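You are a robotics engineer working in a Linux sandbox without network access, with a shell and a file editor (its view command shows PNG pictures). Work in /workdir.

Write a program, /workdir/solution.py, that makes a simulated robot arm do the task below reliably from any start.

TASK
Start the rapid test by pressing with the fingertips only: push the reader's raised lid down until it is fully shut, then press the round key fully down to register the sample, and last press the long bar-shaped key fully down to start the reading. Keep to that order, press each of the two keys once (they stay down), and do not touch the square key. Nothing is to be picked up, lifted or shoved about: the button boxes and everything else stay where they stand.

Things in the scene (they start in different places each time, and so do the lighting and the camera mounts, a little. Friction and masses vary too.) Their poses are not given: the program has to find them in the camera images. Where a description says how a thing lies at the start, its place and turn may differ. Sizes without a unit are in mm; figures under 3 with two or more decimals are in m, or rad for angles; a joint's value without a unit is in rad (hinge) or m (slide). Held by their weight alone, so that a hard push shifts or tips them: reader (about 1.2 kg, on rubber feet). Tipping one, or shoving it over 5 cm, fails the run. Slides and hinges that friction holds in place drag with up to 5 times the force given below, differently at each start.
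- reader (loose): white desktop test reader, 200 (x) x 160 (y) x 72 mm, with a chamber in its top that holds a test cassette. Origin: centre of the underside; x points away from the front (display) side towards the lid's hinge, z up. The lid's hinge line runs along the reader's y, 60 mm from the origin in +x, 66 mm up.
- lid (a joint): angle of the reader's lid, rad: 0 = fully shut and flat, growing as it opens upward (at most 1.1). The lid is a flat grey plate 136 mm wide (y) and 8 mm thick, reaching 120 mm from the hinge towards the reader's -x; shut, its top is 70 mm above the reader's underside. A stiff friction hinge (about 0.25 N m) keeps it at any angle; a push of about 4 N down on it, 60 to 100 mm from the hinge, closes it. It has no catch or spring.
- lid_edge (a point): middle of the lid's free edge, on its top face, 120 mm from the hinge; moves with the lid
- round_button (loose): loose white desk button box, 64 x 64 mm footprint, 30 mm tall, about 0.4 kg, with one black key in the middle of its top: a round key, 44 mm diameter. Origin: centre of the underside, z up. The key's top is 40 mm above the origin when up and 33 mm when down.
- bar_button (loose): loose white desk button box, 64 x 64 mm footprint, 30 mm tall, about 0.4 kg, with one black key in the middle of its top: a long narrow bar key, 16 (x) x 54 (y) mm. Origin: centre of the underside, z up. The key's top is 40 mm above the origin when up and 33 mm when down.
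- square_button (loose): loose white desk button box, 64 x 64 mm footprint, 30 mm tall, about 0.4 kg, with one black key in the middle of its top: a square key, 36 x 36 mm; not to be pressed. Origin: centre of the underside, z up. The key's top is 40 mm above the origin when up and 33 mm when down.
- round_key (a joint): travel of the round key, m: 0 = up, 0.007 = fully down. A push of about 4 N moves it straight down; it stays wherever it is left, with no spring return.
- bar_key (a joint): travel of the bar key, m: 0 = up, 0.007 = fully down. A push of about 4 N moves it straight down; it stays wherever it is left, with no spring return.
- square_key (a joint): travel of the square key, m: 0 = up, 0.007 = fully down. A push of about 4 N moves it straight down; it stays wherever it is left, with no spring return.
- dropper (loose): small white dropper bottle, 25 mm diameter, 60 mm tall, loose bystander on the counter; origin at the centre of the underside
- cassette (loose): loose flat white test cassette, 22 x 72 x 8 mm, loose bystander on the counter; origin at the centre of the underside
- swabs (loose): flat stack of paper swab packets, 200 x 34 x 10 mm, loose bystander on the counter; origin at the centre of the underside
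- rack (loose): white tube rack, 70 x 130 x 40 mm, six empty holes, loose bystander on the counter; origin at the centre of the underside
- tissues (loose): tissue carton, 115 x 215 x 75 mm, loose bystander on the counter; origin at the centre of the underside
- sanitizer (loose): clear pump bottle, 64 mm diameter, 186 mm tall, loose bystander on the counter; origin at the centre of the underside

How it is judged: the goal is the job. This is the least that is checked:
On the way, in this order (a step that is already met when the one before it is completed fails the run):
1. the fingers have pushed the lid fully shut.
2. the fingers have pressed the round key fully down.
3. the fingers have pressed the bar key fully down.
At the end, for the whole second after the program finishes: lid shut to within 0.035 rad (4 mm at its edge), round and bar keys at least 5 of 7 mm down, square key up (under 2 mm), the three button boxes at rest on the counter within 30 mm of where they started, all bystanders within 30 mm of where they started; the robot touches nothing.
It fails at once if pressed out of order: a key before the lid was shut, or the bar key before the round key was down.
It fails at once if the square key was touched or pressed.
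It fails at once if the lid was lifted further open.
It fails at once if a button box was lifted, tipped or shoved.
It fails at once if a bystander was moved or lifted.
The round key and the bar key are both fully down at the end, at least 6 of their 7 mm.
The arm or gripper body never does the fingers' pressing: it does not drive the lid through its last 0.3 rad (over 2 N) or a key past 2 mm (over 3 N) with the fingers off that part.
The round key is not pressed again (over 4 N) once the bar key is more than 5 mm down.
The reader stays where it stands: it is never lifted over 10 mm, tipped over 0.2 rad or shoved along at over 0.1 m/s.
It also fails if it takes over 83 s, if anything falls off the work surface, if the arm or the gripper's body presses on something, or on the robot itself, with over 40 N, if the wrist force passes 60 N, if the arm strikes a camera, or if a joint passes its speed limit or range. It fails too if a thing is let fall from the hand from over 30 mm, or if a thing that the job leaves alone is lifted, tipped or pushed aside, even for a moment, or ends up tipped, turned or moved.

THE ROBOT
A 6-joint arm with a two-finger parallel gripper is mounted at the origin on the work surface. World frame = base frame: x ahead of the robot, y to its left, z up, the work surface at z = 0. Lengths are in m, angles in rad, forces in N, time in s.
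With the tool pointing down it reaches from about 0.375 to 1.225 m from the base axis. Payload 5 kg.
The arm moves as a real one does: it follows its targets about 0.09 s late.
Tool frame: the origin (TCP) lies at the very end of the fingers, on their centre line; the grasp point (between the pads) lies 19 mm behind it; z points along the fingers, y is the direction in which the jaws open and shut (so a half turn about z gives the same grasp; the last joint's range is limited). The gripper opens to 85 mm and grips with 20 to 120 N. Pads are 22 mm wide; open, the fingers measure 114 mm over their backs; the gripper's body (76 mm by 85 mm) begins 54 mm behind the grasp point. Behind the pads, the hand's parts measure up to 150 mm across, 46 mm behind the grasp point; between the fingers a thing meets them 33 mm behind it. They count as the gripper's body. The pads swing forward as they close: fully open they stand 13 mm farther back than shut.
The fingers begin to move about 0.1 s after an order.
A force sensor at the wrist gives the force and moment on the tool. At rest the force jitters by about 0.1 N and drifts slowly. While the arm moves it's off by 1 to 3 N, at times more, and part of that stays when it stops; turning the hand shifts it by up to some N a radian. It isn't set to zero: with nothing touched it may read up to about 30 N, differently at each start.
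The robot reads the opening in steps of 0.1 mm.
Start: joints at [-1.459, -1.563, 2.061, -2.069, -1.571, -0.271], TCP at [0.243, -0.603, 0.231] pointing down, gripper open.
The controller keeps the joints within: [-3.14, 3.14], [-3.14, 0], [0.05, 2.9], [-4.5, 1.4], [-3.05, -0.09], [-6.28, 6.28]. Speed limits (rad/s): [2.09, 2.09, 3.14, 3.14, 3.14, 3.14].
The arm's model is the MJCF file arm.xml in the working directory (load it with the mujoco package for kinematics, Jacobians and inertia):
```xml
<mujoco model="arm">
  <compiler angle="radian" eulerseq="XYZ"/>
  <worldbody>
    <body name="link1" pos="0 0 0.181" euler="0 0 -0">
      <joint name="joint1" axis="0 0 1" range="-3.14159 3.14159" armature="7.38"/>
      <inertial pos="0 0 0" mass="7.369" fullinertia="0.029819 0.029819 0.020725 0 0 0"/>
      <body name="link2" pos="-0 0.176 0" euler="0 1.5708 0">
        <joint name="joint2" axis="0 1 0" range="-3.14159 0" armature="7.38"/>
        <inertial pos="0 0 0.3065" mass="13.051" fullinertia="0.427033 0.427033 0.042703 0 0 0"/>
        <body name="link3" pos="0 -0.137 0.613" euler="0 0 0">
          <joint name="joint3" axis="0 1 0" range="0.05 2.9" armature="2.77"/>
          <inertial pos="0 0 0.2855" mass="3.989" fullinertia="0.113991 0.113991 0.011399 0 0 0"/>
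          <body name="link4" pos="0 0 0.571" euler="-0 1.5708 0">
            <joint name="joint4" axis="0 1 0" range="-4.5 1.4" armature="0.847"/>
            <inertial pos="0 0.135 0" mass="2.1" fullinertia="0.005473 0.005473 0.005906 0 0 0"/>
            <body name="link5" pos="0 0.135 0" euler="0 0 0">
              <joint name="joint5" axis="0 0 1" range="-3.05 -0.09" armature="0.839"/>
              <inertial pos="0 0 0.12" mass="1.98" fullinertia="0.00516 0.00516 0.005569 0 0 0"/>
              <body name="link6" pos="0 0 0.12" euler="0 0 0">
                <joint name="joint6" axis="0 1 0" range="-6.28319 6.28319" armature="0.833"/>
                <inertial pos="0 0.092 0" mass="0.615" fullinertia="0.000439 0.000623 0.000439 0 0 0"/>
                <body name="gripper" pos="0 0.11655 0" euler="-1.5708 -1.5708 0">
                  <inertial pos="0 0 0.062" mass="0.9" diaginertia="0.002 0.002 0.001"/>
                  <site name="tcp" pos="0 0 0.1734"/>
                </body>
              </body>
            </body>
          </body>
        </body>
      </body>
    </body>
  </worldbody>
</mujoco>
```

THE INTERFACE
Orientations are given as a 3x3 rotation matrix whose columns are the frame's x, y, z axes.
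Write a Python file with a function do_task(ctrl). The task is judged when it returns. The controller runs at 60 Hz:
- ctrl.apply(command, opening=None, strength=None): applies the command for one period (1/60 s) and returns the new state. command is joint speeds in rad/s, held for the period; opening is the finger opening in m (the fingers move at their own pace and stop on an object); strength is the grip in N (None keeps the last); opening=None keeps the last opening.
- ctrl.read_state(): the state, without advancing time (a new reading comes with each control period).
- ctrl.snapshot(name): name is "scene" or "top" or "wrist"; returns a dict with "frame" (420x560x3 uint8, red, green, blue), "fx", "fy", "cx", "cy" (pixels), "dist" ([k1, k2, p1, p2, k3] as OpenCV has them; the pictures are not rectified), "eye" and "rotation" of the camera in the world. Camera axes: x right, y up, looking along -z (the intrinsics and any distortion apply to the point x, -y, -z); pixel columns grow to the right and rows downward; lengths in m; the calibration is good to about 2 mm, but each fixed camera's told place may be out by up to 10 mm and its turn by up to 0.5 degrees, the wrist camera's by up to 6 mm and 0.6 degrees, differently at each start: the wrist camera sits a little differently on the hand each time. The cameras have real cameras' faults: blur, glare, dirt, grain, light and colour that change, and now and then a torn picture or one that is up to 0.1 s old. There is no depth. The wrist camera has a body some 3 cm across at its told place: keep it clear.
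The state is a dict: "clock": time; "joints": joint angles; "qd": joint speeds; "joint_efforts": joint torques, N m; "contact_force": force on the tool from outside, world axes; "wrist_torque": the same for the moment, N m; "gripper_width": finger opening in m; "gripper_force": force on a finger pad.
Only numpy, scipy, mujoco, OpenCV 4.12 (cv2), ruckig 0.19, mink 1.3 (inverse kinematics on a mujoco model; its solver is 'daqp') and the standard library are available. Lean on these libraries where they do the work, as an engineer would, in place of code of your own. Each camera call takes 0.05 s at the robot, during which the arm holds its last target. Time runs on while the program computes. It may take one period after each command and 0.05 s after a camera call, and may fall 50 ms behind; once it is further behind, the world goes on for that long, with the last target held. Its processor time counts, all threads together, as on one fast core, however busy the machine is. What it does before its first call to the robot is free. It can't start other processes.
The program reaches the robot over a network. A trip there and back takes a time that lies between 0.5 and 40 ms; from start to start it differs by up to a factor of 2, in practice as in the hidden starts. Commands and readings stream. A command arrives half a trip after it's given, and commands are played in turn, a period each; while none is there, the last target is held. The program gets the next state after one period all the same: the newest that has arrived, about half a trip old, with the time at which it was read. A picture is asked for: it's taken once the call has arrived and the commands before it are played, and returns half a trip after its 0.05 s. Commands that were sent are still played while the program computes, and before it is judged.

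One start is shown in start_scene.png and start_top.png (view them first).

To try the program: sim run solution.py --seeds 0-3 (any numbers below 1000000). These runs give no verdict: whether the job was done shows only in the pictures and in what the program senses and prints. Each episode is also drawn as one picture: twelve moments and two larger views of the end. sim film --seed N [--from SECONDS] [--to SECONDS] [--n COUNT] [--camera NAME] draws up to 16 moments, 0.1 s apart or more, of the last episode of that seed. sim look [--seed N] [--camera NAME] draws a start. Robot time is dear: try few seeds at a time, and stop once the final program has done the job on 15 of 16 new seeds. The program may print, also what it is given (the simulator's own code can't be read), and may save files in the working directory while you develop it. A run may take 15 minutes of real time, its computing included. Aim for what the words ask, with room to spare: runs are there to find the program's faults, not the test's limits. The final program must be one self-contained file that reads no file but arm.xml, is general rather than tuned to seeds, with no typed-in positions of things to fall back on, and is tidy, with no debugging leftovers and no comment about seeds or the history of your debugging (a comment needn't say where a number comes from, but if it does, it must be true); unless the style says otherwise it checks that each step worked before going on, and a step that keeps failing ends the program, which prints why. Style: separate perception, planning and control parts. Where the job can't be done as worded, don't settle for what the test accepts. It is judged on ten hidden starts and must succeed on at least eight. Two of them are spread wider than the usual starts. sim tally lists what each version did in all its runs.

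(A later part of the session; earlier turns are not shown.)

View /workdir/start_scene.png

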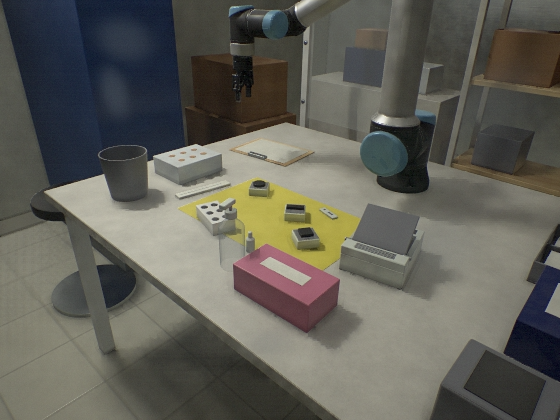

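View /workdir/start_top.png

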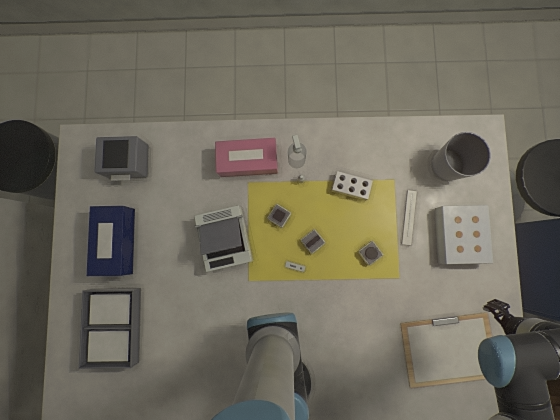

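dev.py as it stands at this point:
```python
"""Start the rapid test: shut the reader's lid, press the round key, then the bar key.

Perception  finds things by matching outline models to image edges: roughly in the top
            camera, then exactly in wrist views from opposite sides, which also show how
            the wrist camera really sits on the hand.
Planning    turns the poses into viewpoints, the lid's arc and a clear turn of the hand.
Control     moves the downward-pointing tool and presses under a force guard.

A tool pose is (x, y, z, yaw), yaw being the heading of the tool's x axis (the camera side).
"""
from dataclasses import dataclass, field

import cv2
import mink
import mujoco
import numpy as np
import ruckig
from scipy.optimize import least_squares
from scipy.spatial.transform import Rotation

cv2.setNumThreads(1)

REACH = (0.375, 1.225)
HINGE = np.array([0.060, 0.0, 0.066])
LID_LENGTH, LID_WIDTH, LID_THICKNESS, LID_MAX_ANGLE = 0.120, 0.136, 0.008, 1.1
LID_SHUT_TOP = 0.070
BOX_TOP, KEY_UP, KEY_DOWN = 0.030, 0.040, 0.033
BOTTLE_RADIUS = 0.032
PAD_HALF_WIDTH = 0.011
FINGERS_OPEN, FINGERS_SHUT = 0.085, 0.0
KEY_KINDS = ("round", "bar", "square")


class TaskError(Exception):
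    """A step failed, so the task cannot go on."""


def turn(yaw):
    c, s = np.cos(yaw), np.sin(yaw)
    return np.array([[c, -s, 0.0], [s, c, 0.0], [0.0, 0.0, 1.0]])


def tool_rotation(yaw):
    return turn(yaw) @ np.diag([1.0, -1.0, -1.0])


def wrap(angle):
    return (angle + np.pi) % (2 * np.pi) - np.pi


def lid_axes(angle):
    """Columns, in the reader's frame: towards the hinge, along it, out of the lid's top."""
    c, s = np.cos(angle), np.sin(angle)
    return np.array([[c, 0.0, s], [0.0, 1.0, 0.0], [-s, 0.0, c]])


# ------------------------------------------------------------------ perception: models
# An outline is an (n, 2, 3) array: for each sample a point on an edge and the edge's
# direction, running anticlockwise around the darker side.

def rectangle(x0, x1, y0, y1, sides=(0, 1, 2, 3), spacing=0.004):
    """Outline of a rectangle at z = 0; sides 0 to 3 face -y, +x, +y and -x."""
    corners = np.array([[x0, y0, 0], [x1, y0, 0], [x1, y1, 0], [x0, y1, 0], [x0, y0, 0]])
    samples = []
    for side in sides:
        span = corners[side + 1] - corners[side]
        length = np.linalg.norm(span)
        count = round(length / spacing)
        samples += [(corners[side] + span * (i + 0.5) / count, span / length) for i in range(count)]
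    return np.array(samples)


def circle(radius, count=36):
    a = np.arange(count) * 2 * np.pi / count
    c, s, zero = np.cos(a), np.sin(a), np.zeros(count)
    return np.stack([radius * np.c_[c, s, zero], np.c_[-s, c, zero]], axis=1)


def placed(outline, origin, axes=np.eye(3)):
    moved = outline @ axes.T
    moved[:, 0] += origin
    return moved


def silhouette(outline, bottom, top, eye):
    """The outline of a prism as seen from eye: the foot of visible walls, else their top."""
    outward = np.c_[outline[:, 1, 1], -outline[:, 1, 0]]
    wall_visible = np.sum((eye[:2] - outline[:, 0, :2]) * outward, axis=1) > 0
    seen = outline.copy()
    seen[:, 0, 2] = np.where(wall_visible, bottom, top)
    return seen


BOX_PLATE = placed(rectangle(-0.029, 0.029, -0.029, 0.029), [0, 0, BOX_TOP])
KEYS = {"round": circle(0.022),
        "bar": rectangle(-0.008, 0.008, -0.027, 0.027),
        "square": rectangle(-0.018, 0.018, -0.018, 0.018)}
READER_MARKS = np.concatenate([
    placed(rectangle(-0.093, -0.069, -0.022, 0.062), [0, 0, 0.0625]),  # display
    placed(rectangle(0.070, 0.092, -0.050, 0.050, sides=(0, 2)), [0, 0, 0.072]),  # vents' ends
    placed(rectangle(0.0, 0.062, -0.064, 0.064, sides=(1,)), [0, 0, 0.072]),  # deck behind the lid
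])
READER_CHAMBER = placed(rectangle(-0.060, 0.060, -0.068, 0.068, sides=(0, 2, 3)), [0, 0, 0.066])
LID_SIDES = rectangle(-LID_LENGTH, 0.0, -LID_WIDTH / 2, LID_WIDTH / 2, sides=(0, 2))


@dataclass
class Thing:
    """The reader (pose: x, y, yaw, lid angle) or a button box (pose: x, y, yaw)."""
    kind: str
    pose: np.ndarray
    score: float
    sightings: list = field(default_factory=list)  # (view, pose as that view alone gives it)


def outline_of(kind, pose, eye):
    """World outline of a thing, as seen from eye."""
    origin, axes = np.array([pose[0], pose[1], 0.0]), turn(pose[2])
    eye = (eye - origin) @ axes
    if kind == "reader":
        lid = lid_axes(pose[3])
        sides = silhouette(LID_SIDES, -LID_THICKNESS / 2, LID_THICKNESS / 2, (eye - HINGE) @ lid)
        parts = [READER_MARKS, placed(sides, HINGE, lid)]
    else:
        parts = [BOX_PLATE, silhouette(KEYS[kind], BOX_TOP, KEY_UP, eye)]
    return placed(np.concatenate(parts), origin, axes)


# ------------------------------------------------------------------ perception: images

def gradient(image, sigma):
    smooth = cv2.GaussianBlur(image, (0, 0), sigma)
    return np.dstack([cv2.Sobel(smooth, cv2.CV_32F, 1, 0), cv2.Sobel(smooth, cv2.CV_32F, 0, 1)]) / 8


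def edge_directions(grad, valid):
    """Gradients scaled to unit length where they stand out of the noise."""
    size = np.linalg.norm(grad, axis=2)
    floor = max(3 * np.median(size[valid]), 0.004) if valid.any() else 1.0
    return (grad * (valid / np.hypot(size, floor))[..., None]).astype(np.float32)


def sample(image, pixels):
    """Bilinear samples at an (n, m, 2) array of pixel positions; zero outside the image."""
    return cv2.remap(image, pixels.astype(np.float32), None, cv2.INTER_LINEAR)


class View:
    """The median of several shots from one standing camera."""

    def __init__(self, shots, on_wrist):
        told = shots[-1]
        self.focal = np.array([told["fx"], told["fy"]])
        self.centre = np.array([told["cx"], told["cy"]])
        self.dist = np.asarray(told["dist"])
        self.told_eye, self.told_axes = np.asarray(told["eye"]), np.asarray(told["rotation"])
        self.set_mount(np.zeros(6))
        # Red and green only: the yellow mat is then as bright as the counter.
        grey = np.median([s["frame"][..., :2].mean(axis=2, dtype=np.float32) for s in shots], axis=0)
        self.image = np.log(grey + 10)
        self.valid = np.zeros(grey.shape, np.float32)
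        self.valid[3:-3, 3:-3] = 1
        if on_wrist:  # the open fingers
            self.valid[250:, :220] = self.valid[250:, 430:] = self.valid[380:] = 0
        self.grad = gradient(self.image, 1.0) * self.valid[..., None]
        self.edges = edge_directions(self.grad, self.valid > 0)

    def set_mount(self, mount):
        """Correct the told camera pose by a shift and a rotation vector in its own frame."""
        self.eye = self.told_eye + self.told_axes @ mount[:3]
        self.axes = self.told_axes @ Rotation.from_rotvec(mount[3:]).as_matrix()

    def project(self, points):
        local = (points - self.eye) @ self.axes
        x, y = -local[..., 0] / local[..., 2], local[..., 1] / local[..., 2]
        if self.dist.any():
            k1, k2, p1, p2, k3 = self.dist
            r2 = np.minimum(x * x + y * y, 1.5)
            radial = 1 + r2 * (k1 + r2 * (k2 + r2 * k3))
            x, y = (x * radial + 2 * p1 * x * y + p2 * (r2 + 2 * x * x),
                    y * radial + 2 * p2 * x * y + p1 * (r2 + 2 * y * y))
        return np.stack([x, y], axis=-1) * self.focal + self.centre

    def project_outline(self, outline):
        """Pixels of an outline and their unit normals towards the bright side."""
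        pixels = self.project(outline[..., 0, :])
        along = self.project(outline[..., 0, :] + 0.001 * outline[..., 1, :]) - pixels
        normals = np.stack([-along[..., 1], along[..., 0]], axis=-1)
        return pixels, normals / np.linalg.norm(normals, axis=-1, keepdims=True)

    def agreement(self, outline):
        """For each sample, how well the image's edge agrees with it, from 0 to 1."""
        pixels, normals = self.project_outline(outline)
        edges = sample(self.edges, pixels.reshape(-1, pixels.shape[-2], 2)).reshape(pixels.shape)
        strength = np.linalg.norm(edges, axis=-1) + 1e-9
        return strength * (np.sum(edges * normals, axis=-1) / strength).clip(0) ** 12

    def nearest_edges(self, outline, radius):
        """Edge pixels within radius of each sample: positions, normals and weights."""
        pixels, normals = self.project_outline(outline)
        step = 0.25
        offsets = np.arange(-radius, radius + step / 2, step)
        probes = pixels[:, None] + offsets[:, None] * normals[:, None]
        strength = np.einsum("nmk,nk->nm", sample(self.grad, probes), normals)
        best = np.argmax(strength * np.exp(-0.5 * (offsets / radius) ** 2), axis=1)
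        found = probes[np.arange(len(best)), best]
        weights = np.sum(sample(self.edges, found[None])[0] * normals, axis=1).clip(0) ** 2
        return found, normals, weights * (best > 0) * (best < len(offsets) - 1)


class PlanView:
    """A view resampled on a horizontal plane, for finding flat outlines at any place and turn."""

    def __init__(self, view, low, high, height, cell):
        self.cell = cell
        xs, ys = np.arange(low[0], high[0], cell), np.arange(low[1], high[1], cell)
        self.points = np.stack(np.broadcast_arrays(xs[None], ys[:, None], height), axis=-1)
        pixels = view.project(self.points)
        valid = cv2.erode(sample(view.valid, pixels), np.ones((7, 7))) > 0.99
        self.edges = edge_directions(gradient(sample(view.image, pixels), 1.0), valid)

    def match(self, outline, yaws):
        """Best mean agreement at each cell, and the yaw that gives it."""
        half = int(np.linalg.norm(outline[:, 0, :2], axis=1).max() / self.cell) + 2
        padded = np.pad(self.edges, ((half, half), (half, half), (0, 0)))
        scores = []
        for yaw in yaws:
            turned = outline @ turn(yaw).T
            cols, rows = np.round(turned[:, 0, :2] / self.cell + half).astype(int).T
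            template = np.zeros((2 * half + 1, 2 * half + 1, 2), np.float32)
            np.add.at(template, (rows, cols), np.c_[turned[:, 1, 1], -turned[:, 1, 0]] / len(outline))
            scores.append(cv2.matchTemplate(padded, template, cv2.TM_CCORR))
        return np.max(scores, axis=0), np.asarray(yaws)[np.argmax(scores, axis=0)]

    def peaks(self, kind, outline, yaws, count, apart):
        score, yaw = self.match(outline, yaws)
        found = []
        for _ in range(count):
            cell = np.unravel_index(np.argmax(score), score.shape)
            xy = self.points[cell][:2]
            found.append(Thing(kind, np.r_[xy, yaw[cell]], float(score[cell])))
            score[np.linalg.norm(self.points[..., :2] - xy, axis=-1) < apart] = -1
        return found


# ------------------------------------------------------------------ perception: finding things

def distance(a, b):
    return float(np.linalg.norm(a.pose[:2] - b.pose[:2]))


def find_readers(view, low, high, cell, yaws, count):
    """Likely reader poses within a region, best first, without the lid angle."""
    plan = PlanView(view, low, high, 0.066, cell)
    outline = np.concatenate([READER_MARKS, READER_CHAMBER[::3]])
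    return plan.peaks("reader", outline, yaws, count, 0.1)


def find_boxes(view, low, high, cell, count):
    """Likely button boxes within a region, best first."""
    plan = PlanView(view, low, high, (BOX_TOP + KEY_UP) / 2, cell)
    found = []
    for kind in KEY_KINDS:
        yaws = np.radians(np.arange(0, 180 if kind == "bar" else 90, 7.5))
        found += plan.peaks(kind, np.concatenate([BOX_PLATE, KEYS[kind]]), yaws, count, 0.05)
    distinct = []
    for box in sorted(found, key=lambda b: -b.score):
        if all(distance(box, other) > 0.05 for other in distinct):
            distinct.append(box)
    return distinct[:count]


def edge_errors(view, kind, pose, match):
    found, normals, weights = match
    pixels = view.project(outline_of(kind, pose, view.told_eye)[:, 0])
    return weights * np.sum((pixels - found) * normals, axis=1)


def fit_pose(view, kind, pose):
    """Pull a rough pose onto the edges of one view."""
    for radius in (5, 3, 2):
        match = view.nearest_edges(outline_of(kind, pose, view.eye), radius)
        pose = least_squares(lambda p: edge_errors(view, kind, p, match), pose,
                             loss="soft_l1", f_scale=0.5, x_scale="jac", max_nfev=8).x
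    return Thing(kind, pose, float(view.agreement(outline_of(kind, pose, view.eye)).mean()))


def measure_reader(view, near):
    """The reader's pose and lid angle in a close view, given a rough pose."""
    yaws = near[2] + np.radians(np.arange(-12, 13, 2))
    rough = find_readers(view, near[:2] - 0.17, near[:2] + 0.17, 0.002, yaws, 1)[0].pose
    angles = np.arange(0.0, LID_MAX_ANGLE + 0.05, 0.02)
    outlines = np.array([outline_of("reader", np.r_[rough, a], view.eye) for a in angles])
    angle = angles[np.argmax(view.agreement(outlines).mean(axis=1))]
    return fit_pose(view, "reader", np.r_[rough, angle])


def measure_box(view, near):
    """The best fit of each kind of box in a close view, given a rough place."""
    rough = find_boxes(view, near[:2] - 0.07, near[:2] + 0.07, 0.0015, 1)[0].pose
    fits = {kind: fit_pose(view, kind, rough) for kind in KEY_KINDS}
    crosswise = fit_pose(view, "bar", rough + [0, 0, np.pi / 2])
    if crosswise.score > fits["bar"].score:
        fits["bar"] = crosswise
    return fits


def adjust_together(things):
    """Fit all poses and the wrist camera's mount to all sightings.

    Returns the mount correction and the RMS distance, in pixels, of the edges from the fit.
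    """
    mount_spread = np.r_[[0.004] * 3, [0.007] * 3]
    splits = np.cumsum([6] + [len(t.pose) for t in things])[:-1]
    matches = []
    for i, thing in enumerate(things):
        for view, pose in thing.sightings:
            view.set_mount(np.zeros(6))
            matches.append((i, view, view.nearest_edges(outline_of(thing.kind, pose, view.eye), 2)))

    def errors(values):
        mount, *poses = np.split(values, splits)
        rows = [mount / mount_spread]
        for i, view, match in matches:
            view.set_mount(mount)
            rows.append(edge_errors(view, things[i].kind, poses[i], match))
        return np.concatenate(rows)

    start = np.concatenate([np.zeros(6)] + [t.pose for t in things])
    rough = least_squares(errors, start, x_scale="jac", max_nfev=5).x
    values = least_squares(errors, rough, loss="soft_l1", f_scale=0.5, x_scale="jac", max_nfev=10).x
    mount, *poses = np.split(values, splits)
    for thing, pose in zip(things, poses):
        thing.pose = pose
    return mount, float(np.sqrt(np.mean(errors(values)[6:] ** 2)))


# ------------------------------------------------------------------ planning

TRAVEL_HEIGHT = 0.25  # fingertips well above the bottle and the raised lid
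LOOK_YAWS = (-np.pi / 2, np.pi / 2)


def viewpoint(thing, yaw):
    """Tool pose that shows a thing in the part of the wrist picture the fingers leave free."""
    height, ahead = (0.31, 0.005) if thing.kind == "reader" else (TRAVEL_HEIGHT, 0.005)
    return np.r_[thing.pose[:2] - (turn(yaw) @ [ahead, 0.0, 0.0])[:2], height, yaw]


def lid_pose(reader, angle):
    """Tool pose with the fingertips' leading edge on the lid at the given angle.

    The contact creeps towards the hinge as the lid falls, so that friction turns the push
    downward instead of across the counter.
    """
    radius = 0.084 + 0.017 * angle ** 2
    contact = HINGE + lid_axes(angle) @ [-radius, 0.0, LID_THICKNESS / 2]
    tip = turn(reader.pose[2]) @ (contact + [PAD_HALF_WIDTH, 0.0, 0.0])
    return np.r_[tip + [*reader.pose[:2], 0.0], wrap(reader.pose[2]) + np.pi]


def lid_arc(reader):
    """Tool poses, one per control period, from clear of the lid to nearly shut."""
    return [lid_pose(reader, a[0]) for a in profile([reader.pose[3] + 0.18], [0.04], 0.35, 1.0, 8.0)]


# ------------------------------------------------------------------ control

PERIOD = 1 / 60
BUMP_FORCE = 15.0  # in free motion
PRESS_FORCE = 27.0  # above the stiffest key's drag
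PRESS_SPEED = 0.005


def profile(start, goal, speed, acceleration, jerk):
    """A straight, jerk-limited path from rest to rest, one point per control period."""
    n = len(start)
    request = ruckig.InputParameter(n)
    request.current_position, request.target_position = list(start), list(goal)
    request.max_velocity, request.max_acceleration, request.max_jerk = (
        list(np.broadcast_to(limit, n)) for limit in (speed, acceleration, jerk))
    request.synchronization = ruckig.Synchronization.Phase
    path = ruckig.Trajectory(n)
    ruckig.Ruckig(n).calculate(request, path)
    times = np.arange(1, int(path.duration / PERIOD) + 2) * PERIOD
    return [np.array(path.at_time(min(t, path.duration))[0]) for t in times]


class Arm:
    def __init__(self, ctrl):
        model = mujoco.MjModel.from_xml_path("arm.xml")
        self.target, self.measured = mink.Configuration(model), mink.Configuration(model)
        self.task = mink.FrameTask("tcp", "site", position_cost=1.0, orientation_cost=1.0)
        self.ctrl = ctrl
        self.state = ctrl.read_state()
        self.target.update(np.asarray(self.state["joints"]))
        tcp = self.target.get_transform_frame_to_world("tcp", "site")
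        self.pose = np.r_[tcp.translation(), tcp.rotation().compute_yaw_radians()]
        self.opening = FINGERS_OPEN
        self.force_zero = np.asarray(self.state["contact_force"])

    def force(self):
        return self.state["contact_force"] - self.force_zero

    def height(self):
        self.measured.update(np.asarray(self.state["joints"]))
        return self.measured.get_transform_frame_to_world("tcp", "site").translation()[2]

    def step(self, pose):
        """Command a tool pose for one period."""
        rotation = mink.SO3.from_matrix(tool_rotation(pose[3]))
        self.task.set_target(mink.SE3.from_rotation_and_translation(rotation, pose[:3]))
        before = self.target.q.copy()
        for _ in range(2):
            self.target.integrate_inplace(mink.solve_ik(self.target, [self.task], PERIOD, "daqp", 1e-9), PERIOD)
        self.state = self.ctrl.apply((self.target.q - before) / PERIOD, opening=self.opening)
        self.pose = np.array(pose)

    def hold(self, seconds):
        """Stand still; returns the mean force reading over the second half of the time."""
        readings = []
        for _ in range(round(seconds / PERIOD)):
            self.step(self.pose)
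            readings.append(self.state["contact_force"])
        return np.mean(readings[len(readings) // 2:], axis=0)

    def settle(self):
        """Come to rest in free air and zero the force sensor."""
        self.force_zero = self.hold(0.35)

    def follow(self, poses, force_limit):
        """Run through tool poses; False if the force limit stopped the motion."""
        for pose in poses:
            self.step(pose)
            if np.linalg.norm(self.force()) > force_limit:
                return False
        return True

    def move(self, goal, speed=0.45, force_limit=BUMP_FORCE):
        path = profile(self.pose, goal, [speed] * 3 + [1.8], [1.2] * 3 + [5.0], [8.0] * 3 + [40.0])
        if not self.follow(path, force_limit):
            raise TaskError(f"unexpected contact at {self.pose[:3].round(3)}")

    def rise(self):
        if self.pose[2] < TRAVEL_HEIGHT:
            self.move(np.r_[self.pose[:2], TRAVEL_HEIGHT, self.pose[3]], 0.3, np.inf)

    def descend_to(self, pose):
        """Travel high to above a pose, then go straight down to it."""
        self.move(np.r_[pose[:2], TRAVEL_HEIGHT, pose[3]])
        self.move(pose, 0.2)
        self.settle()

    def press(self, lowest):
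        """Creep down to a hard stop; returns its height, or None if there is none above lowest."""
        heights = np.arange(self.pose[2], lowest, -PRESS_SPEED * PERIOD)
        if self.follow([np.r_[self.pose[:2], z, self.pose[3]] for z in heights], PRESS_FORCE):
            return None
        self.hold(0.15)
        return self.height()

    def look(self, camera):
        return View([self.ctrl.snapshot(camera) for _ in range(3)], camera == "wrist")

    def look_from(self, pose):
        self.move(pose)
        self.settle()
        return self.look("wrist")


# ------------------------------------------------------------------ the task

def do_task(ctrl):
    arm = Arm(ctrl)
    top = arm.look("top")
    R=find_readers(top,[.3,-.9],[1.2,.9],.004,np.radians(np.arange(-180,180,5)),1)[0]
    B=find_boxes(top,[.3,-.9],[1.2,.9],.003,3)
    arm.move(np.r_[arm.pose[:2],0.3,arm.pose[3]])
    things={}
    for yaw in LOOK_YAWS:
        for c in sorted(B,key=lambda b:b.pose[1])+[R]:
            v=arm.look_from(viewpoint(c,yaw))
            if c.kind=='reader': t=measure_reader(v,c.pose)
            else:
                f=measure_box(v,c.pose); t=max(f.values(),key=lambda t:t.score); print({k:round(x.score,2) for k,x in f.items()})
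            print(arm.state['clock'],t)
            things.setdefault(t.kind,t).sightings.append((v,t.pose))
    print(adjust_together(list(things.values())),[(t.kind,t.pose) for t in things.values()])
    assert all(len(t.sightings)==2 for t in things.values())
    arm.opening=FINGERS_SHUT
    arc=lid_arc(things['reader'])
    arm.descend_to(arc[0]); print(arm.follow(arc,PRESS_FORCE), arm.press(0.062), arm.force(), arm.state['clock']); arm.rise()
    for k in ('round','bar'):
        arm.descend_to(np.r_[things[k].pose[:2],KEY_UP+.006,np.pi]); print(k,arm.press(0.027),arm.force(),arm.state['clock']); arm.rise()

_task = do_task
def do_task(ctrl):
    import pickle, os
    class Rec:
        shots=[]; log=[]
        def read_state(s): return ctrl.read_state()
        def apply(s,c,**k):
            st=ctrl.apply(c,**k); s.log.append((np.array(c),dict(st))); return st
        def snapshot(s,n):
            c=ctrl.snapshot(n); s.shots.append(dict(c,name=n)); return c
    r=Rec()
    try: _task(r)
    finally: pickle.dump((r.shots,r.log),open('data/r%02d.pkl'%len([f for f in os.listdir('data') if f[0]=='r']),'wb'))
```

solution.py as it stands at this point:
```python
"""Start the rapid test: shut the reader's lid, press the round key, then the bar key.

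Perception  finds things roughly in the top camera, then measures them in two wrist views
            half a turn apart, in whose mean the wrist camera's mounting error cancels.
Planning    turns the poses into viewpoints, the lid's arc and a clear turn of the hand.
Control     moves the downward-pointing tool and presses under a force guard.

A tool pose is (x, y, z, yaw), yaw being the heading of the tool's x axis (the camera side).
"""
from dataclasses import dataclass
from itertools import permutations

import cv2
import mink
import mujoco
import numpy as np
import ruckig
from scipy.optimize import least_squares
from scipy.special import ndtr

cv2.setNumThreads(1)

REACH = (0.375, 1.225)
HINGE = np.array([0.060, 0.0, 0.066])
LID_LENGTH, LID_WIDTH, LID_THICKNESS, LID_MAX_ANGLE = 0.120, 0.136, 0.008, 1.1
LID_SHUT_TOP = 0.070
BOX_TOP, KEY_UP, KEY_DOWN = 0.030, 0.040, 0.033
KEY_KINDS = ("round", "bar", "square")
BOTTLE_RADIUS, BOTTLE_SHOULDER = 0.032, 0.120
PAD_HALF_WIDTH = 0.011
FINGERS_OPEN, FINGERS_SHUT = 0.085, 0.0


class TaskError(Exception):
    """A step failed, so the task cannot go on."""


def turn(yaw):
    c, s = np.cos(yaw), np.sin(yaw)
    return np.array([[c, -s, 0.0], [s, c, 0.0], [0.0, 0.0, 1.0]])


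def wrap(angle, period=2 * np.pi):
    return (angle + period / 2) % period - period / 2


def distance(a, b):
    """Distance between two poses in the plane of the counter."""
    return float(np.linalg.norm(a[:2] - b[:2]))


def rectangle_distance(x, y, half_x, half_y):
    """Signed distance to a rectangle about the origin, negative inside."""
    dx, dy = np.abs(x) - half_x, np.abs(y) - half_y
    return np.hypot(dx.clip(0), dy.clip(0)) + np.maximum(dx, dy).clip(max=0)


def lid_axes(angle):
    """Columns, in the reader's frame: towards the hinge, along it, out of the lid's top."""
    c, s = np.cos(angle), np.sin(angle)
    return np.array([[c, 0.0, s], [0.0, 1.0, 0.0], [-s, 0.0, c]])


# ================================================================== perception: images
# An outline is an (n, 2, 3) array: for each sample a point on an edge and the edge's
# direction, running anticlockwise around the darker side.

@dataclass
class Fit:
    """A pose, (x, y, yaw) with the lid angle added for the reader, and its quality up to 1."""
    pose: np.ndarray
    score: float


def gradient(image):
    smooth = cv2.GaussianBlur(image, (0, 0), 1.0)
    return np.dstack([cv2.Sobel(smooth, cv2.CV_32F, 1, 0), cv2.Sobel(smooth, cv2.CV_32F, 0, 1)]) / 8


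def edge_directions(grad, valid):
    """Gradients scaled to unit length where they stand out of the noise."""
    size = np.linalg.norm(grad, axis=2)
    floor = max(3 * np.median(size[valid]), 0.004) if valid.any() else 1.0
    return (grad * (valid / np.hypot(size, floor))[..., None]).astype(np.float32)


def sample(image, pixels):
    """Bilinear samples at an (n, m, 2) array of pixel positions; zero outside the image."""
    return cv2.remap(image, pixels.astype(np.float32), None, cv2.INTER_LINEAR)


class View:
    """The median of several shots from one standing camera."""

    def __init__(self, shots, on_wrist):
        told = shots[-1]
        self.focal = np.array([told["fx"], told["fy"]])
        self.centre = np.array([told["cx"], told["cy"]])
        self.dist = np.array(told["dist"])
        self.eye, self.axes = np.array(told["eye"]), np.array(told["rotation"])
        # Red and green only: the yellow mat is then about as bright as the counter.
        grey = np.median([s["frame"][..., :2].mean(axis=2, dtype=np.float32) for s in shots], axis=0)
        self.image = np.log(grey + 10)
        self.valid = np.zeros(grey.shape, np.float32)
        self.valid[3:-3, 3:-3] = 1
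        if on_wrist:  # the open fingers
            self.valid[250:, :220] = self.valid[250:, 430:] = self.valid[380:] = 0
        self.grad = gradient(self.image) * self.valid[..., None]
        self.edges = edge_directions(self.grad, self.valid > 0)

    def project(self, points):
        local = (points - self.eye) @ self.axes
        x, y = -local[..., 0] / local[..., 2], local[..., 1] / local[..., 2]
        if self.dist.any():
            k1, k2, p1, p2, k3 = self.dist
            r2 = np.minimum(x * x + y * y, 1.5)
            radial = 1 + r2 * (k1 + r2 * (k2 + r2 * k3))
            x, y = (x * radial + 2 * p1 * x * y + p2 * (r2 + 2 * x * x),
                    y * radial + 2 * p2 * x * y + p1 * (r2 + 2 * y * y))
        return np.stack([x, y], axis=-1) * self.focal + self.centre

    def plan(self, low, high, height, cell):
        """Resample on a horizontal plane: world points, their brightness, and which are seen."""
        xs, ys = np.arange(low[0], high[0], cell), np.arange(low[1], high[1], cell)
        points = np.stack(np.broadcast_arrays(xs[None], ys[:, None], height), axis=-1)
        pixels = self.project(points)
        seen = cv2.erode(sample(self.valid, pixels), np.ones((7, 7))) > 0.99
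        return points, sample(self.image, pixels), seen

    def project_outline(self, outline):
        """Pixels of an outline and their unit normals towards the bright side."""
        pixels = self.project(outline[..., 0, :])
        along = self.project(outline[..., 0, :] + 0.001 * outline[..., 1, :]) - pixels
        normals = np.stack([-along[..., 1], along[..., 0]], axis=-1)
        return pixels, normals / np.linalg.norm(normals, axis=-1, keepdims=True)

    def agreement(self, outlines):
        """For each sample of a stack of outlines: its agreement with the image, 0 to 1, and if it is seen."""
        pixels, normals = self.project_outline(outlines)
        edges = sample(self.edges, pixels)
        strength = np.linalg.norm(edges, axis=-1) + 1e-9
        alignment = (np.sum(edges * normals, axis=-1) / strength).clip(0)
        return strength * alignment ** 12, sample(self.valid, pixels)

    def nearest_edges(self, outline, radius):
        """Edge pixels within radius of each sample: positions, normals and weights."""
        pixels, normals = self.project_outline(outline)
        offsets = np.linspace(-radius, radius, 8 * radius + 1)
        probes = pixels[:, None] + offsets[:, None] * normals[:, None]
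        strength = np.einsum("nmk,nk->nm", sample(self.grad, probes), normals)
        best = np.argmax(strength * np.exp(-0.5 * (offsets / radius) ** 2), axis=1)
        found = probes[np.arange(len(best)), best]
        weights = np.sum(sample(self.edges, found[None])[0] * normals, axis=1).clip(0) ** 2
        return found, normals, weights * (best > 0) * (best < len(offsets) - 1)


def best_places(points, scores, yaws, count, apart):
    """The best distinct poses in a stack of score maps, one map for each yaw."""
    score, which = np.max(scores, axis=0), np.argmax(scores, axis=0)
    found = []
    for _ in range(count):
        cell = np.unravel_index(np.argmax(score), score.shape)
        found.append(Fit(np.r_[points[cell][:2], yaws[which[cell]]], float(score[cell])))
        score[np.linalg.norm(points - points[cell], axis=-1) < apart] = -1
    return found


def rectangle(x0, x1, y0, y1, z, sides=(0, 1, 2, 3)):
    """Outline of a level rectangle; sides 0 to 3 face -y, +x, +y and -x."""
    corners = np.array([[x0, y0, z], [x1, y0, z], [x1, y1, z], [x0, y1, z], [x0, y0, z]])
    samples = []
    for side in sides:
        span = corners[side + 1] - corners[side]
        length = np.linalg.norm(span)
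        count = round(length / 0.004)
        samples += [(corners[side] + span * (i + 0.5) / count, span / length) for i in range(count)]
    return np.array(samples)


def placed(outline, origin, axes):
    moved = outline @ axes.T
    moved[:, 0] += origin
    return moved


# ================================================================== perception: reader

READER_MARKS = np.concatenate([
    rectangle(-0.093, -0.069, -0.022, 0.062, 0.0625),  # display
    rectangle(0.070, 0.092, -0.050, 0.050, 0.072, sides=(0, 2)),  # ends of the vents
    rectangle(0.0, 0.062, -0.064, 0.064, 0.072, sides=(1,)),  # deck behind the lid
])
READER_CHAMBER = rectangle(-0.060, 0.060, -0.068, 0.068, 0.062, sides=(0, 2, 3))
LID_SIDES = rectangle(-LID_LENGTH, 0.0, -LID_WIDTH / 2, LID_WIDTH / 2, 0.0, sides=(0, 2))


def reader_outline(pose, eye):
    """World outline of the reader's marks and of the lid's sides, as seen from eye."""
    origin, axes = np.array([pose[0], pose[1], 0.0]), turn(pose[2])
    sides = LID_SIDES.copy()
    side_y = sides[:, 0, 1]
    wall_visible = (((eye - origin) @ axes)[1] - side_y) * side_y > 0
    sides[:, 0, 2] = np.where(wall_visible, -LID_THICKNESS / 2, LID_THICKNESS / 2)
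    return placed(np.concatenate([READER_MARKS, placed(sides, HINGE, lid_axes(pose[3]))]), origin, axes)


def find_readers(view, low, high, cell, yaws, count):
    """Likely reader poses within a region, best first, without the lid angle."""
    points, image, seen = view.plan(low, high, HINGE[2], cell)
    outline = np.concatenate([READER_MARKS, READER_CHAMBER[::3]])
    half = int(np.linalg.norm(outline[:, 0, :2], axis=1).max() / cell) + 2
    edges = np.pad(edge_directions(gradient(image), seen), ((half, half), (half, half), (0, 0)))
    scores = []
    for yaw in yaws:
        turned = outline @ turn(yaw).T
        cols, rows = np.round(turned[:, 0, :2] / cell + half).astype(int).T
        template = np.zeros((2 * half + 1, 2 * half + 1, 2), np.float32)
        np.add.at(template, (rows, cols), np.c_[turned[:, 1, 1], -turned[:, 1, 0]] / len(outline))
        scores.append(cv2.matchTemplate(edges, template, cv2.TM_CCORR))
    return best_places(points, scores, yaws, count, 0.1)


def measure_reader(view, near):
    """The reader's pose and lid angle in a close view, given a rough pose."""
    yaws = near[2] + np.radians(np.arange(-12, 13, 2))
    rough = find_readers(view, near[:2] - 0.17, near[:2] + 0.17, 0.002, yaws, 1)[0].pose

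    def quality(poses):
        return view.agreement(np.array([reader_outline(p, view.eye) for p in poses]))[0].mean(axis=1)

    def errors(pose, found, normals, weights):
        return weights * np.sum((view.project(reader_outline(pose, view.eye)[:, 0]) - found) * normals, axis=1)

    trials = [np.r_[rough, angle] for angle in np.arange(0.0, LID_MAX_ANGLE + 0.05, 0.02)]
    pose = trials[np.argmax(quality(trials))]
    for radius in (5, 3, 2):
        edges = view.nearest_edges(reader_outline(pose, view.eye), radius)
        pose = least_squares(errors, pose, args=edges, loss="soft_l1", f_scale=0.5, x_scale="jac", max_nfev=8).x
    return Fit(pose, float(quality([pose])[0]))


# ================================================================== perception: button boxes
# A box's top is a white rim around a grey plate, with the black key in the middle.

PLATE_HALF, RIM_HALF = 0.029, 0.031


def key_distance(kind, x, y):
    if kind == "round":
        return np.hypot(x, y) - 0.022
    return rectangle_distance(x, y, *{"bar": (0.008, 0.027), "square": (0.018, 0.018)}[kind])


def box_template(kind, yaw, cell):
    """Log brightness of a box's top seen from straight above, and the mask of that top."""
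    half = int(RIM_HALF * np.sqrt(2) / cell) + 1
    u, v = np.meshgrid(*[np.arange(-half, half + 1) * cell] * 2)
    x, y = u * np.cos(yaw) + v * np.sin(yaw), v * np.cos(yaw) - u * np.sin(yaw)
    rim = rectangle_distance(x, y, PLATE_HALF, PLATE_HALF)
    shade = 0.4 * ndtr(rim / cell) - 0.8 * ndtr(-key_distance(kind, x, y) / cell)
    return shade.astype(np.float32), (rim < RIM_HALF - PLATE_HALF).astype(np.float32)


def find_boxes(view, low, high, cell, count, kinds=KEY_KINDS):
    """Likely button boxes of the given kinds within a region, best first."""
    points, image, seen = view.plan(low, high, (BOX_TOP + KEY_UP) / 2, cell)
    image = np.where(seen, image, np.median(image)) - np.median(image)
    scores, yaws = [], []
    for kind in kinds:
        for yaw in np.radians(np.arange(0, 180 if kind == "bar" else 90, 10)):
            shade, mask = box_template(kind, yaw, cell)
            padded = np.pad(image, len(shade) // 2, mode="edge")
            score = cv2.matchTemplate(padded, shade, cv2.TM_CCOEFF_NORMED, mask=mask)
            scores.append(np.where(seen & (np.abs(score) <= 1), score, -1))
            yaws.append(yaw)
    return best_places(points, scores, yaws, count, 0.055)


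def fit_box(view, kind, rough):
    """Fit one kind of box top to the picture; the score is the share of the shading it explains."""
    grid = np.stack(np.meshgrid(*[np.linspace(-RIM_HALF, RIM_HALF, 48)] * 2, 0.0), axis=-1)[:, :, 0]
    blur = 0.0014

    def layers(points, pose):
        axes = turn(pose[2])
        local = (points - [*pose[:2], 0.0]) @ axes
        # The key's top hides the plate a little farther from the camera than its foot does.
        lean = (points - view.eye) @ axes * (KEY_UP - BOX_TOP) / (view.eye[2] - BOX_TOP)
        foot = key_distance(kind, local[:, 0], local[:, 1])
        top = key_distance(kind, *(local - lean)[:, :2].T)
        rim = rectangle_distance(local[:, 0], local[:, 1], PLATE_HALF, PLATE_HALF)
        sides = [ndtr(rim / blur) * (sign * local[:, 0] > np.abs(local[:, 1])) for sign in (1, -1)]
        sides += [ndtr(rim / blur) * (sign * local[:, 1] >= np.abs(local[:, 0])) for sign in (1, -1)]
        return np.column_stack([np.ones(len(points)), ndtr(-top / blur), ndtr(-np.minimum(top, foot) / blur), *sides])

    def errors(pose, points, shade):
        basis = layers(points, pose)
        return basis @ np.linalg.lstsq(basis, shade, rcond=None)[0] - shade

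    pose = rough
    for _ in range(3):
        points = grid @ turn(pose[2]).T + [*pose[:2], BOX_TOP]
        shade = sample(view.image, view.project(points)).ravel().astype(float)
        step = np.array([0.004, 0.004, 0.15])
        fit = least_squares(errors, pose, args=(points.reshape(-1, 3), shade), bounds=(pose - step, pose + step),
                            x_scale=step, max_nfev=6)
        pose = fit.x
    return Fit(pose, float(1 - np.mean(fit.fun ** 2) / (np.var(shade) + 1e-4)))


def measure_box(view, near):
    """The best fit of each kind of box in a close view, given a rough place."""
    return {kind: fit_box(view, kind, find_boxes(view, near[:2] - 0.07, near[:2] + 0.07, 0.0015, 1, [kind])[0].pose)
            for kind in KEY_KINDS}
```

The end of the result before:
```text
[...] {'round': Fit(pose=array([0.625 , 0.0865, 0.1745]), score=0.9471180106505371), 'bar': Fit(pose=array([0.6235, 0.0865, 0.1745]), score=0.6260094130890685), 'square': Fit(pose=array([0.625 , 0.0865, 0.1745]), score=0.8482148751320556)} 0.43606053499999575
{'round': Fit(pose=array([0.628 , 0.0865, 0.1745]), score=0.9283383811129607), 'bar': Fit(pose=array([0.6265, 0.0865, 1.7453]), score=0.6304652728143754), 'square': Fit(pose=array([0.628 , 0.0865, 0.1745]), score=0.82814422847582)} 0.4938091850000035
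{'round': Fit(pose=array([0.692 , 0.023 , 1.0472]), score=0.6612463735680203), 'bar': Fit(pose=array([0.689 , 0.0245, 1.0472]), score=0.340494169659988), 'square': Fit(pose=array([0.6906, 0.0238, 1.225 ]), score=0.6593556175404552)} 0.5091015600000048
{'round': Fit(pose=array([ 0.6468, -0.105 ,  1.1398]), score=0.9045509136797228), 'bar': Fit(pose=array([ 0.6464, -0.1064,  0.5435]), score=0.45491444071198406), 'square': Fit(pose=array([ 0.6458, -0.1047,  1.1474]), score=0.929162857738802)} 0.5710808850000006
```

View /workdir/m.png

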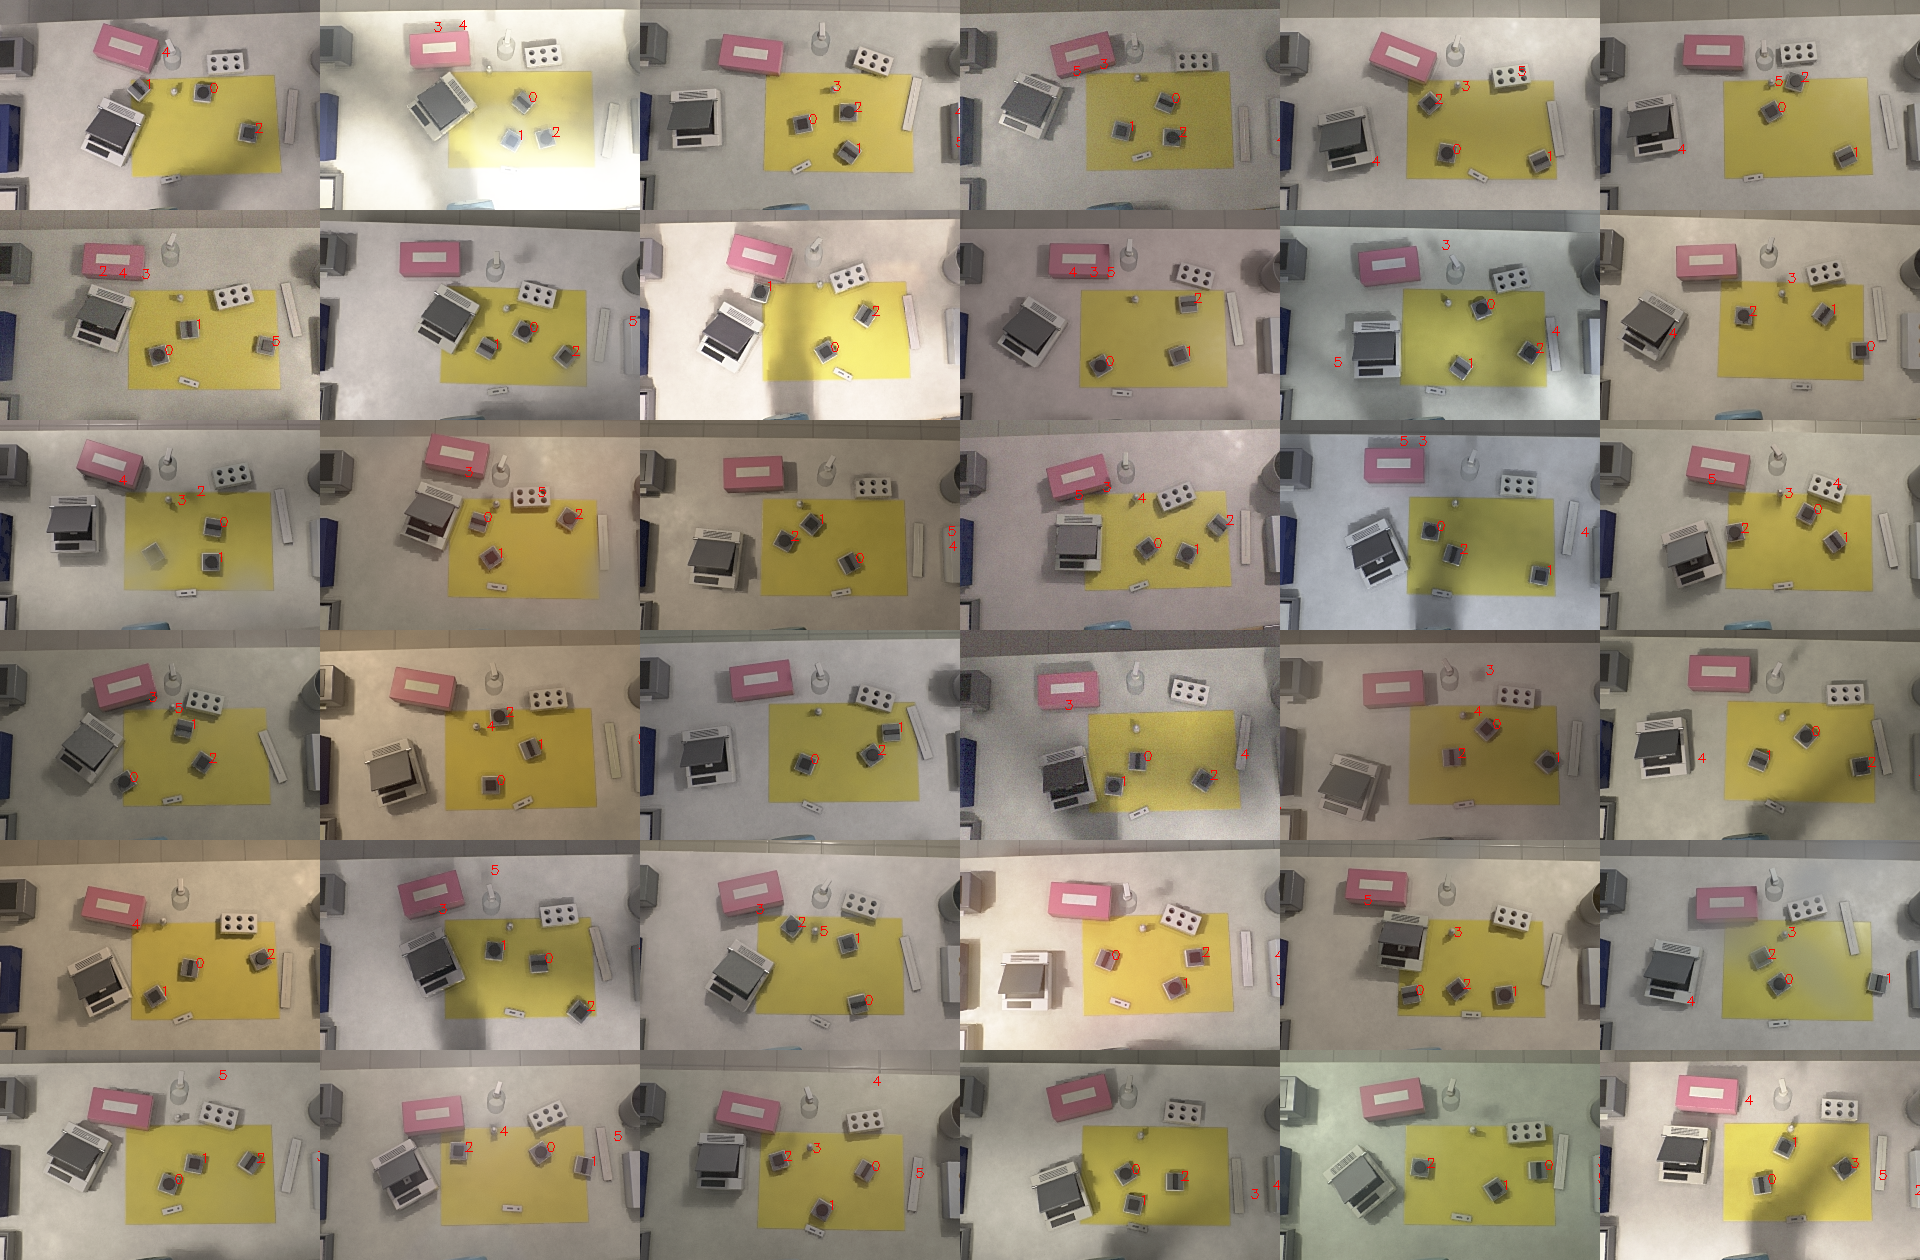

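```bash
cd /workdir; cat > t2.py <<'E'
from solution import *
import pickle
d=pickle.load(open('data/p0.pkl','rb'))
sh,log=pickle.load(open('data/r00.pkl','rb'))
L=[(sh[3*j:3*j+3],n) for j,n in ((1,[.44,-.347]),(5,[.44,-.347]),(2,[.395,-.228]),(6,[.395,-.228]),(3,[.625,.086]),(7,[.625,.086]))]+[(d[6:9],[.69,.026]),(d[6:9],[.646,-.105])]
T=[]
for s,n in L:
    n=np.array(n);im=View(s,True).plan(n-.045,n+.045,.03,.0002)[1][:448,:448];T.append(cv2.normalize(im,None,0,255,cv2.NORM_MINMAX).astype(np.uint8))
cv2.imwrite('m.png',np.vstack([np.hstack(T[:4]),np.hstack(T[4:])]))
E
python t2.py
```

View /workdir/m.png

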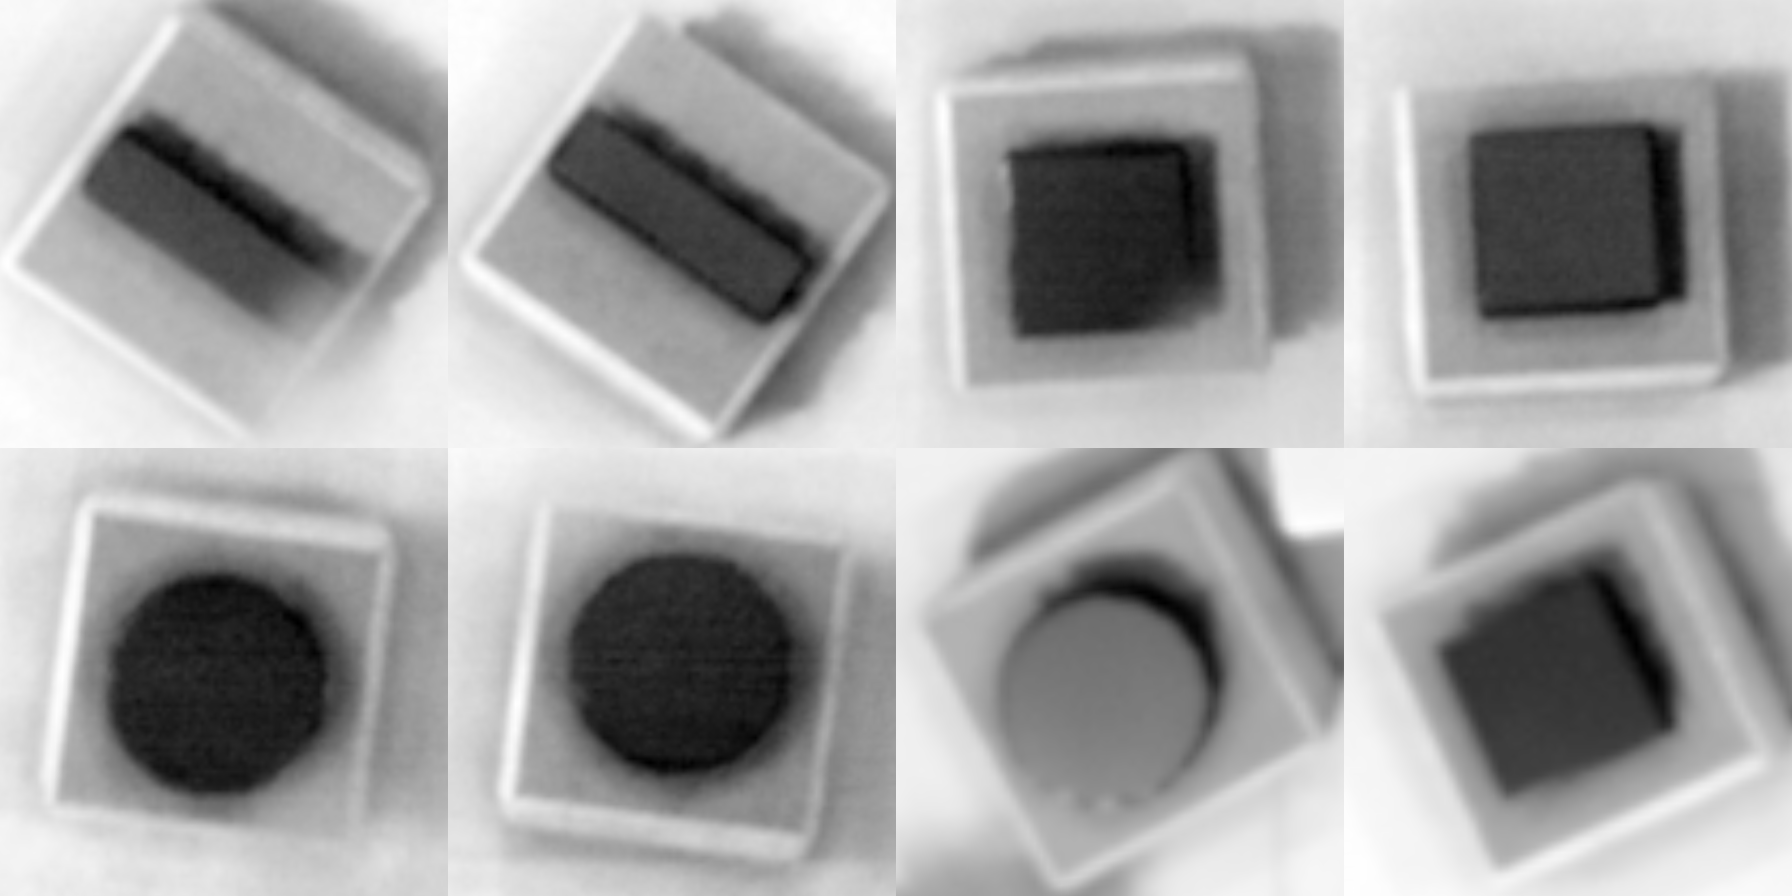

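```bash
cd /workdir; python - <<'E'
s=open('solution.py').read()
s=s[:s.index('def fit_box')]
s=s.replace('''def find_boxes(view, low, high, cell, count, kinds=KEY_KINDS):
    """Likely button boxes of the given kinds within a region, best first."""''','''def find_boxes(view, low, high, cell, count):
    """Likely button boxes within a region, best first."""''').replace("for kind in kinds:","for kind in KEY_KINDS:")
s=s.replace('''PLATE_HALF, RIM_HALF = 0.029, 0.031
''','''PLATE_HALF, RIM_HALF, BOX_HALF = 0.029, 0.031, 0.032
RIM_INSIDE = rectangle(-PLATE_HALF, PLATE_HALF, -PLATE_HALF, PLATE_HALF, BOX_TOP)
RIM_OUTSIDE = RIM_INSIDE * [[BOX_HALF / PLATE_HALF, BOX_HALF / PLATE_HALF, 1], [-1, -1, -1]]
''')
s=s.replace('''    pose: np.ndarray
    score: float
''','''    pose: np.ndarray
    score: float
''')
s+='''def shifted(outline, shifts):
    """A stack of copies of an outline, one for each horizontal shift."""
    stack = np.repeat(outline[None], len(shifts), axis=0)
    stack[:, :, 0, :2] += shifts[:, None]
    return stack


def square_grid(half, cell):
    return np.stack(np.meshgrid(*[np.arange(-half, half + cell / 2, cell)] * 2), axis=-1).reshape(-1, 2)


def fit_rim(view, rough):
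    """Move a rough box pose onto the rim; shadows and glare bias the key, but not the rim."""
    places = rough[:2] + square_grid(0.007, 0.001)
    fits = []
    for yaw in rough[2] + np.radians(np.arange(-9, 10, 3)):
        inside, outside = (view.agreement(shifted(rim @ turn(yaw).T, places))[0] for rim in (RIM_INSIDE, RIM_OUTSIDE))
        scores = np.maximum(inside, outside).mean(axis=1)
        fits.append(Fit(np.r_[places[np.argmax(scores)], yaw], float(scores.max())))
    return max(fits, key=lambda fit: fit.score)


def measure_box(view, near):
    """The box in a close view, given a rough place."""
    guesses = find_boxes(view, near[:2] - 0.06, near[:2] + 0.06, 0.0015, 2)
    return max((fit_rim(view, guess.pose) for guess in guesses), key=lambda fit: fit.score)


def key_shape(view, pose):
    """How much the key's edges run along the box's two axes, and how much along one alone.

    The first is near 0 for the round key and near 1 for the others; the second is large
    for the bar only. A shadow changes the key's size in the picture, but not these.
    """
    points, image, _ = view.plan(pose[:2] - 0.035, pose[:2] + 0.035, (BOX_TOP + KEY_UP) / 2, 0.001)
    grad = gradient(image)[np.linalg.norm(points[..., :2] - pose[:2], axis=-1) < 0.025]
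    size = np.linalg.norm(grad, axis=1)
    weights = np.minimum(size, np.percentile(size, 85)) ** 2
    heading = np.arctan2(grad[:, 1], grad[:, 0]) - pose[2]
    return (np.average(np.cos(4 * heading), weights=weights),
            abs(np.average(np.cos(2 * heading), weights=weights)))
'''
open('solution.py','w').write(s)
E
cat > t2.py <<'E'
from solution import *
import pickle,time
np.set_printoptions(precision=4,suppress=True)
d=pickle.load(open('data/p0.pkl','rb'))
sh,log=pickle.load(open('data/r00.pkl','rb'))
L=[(sh[3*j:3*j+3],n) for j,n in ((1,[.44,-.347]),(5,[.44,-.347]),(2,[.395,-.228]),(6,[.395,-.228]),(3,[.625,.086]),(7,[.625,.086]))]+[(d[6:9],[.69,.026]),(d[6:9],[.646,-.105])]
L+=[(d[6:9],n) for n in ([.7,-.22],[.75,-.05],[.8,.1],[.6,-.38])]+[(sh[12:15],n) for n in ([.48,.25],[.55,.24],[.62,.24])]+[(sh[21:24],[.7,-.05]),(sh[6:9],[.33,-.07])]
for s,n in L:
    v=View(s,True);t=time.process_time();f=measure_box(v,np.array(n));print(f,np.array(key_shape(v,f.pose)),time.process_time()-t)
E
OMP_NUM_THREADS=1 python t2.py
```

```text
Fit(pose=array([ 0.438 , -0.346 ,  2.1991]), score=0.8162359478724847) [0.737  0.8419] 0.38288704400000007
Fit(pose=array([ 0.441 , -0.3475,  2.1642]), score=0.870181425427939) [0.8229 0.9193] 0.3574954450000001
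Fit(pose=array([ 0.3915, -0.2265, -0.0524]), score=0.9102926496105092) [0.7494 0.1437] 0.331686205
Fit(pose=array([ 0.393 , -0.227 , -0.0524]), score=0.910340711871573) [0.8559 0.0429] 0.3321402440000001
Fit(pose=array([0.624 , 0.087 , 0.1222]), score=0.8894210268661151) [-0.0016  0.0755] 0.34711493199999977
Fit(pose=array([0.626 , 0.085 , 0.1222]), score=0.9055942468758682) [0.0019 0.1178] 0.3713817260000001
Fit(pose=array([0.6895, 0.0275, 1.0472]), score=0.8576829775870295) [-0.09    0.0698] 0.3569323950000003
Fit(pose=array([ 0.645, -0.102,  1.117]), score=0.8441532350640799) [0.7276 0.0523] 0.35053258399999976
Fit(pose=array([ 0.705 , -0.2245,  1.3265]), score=0.5103140613643127) [0.0433 0.136 ] 0.3599128199999999
Fit(pose=array([ 0.734 , -0.0345,  1.3265]), score=0.3204635064760249) [0.3212 0.2539] 0.3314538269999998
Fit(pose=array([0.796 , 0.1645, 0.1222]), score=0.31069073952317766) [0.593  0.3294] 0.3593841159999993
Fit(pose=array([ 0.6655, -0.389 ,  1.85  ]), score=0.2668964141895639) [0.9351 0.9749] 0.33319325399999933
Fit(pose=array([0.432 , 0.265 , 0.2793]), score=0.43272844329410515) [0.9331 0.9406] 0.40664665299999925
Fit(pose=array([0.544 , 0.1935, 0.2269]), score=0.4621779045234607) [0.7146 0.4891] 0.37078604899999945
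Fit(pose=array([0.586 , 0.2155, 0.2443]), score=0.4381136437049644) [0.0242 0.0329] 0.3662448189999994
Fit(pose=array([ 0.7085, -0.05  ,  1.3265]), score=0.17820654017556764) [0.1143 0.4935] 0.4024895699999993
Fit(pose=array([ 0.3515, -0.072 ,  0.3491]), score=0.2879941770287116) [0.6976 0.7233] 0.43960774700000016
```

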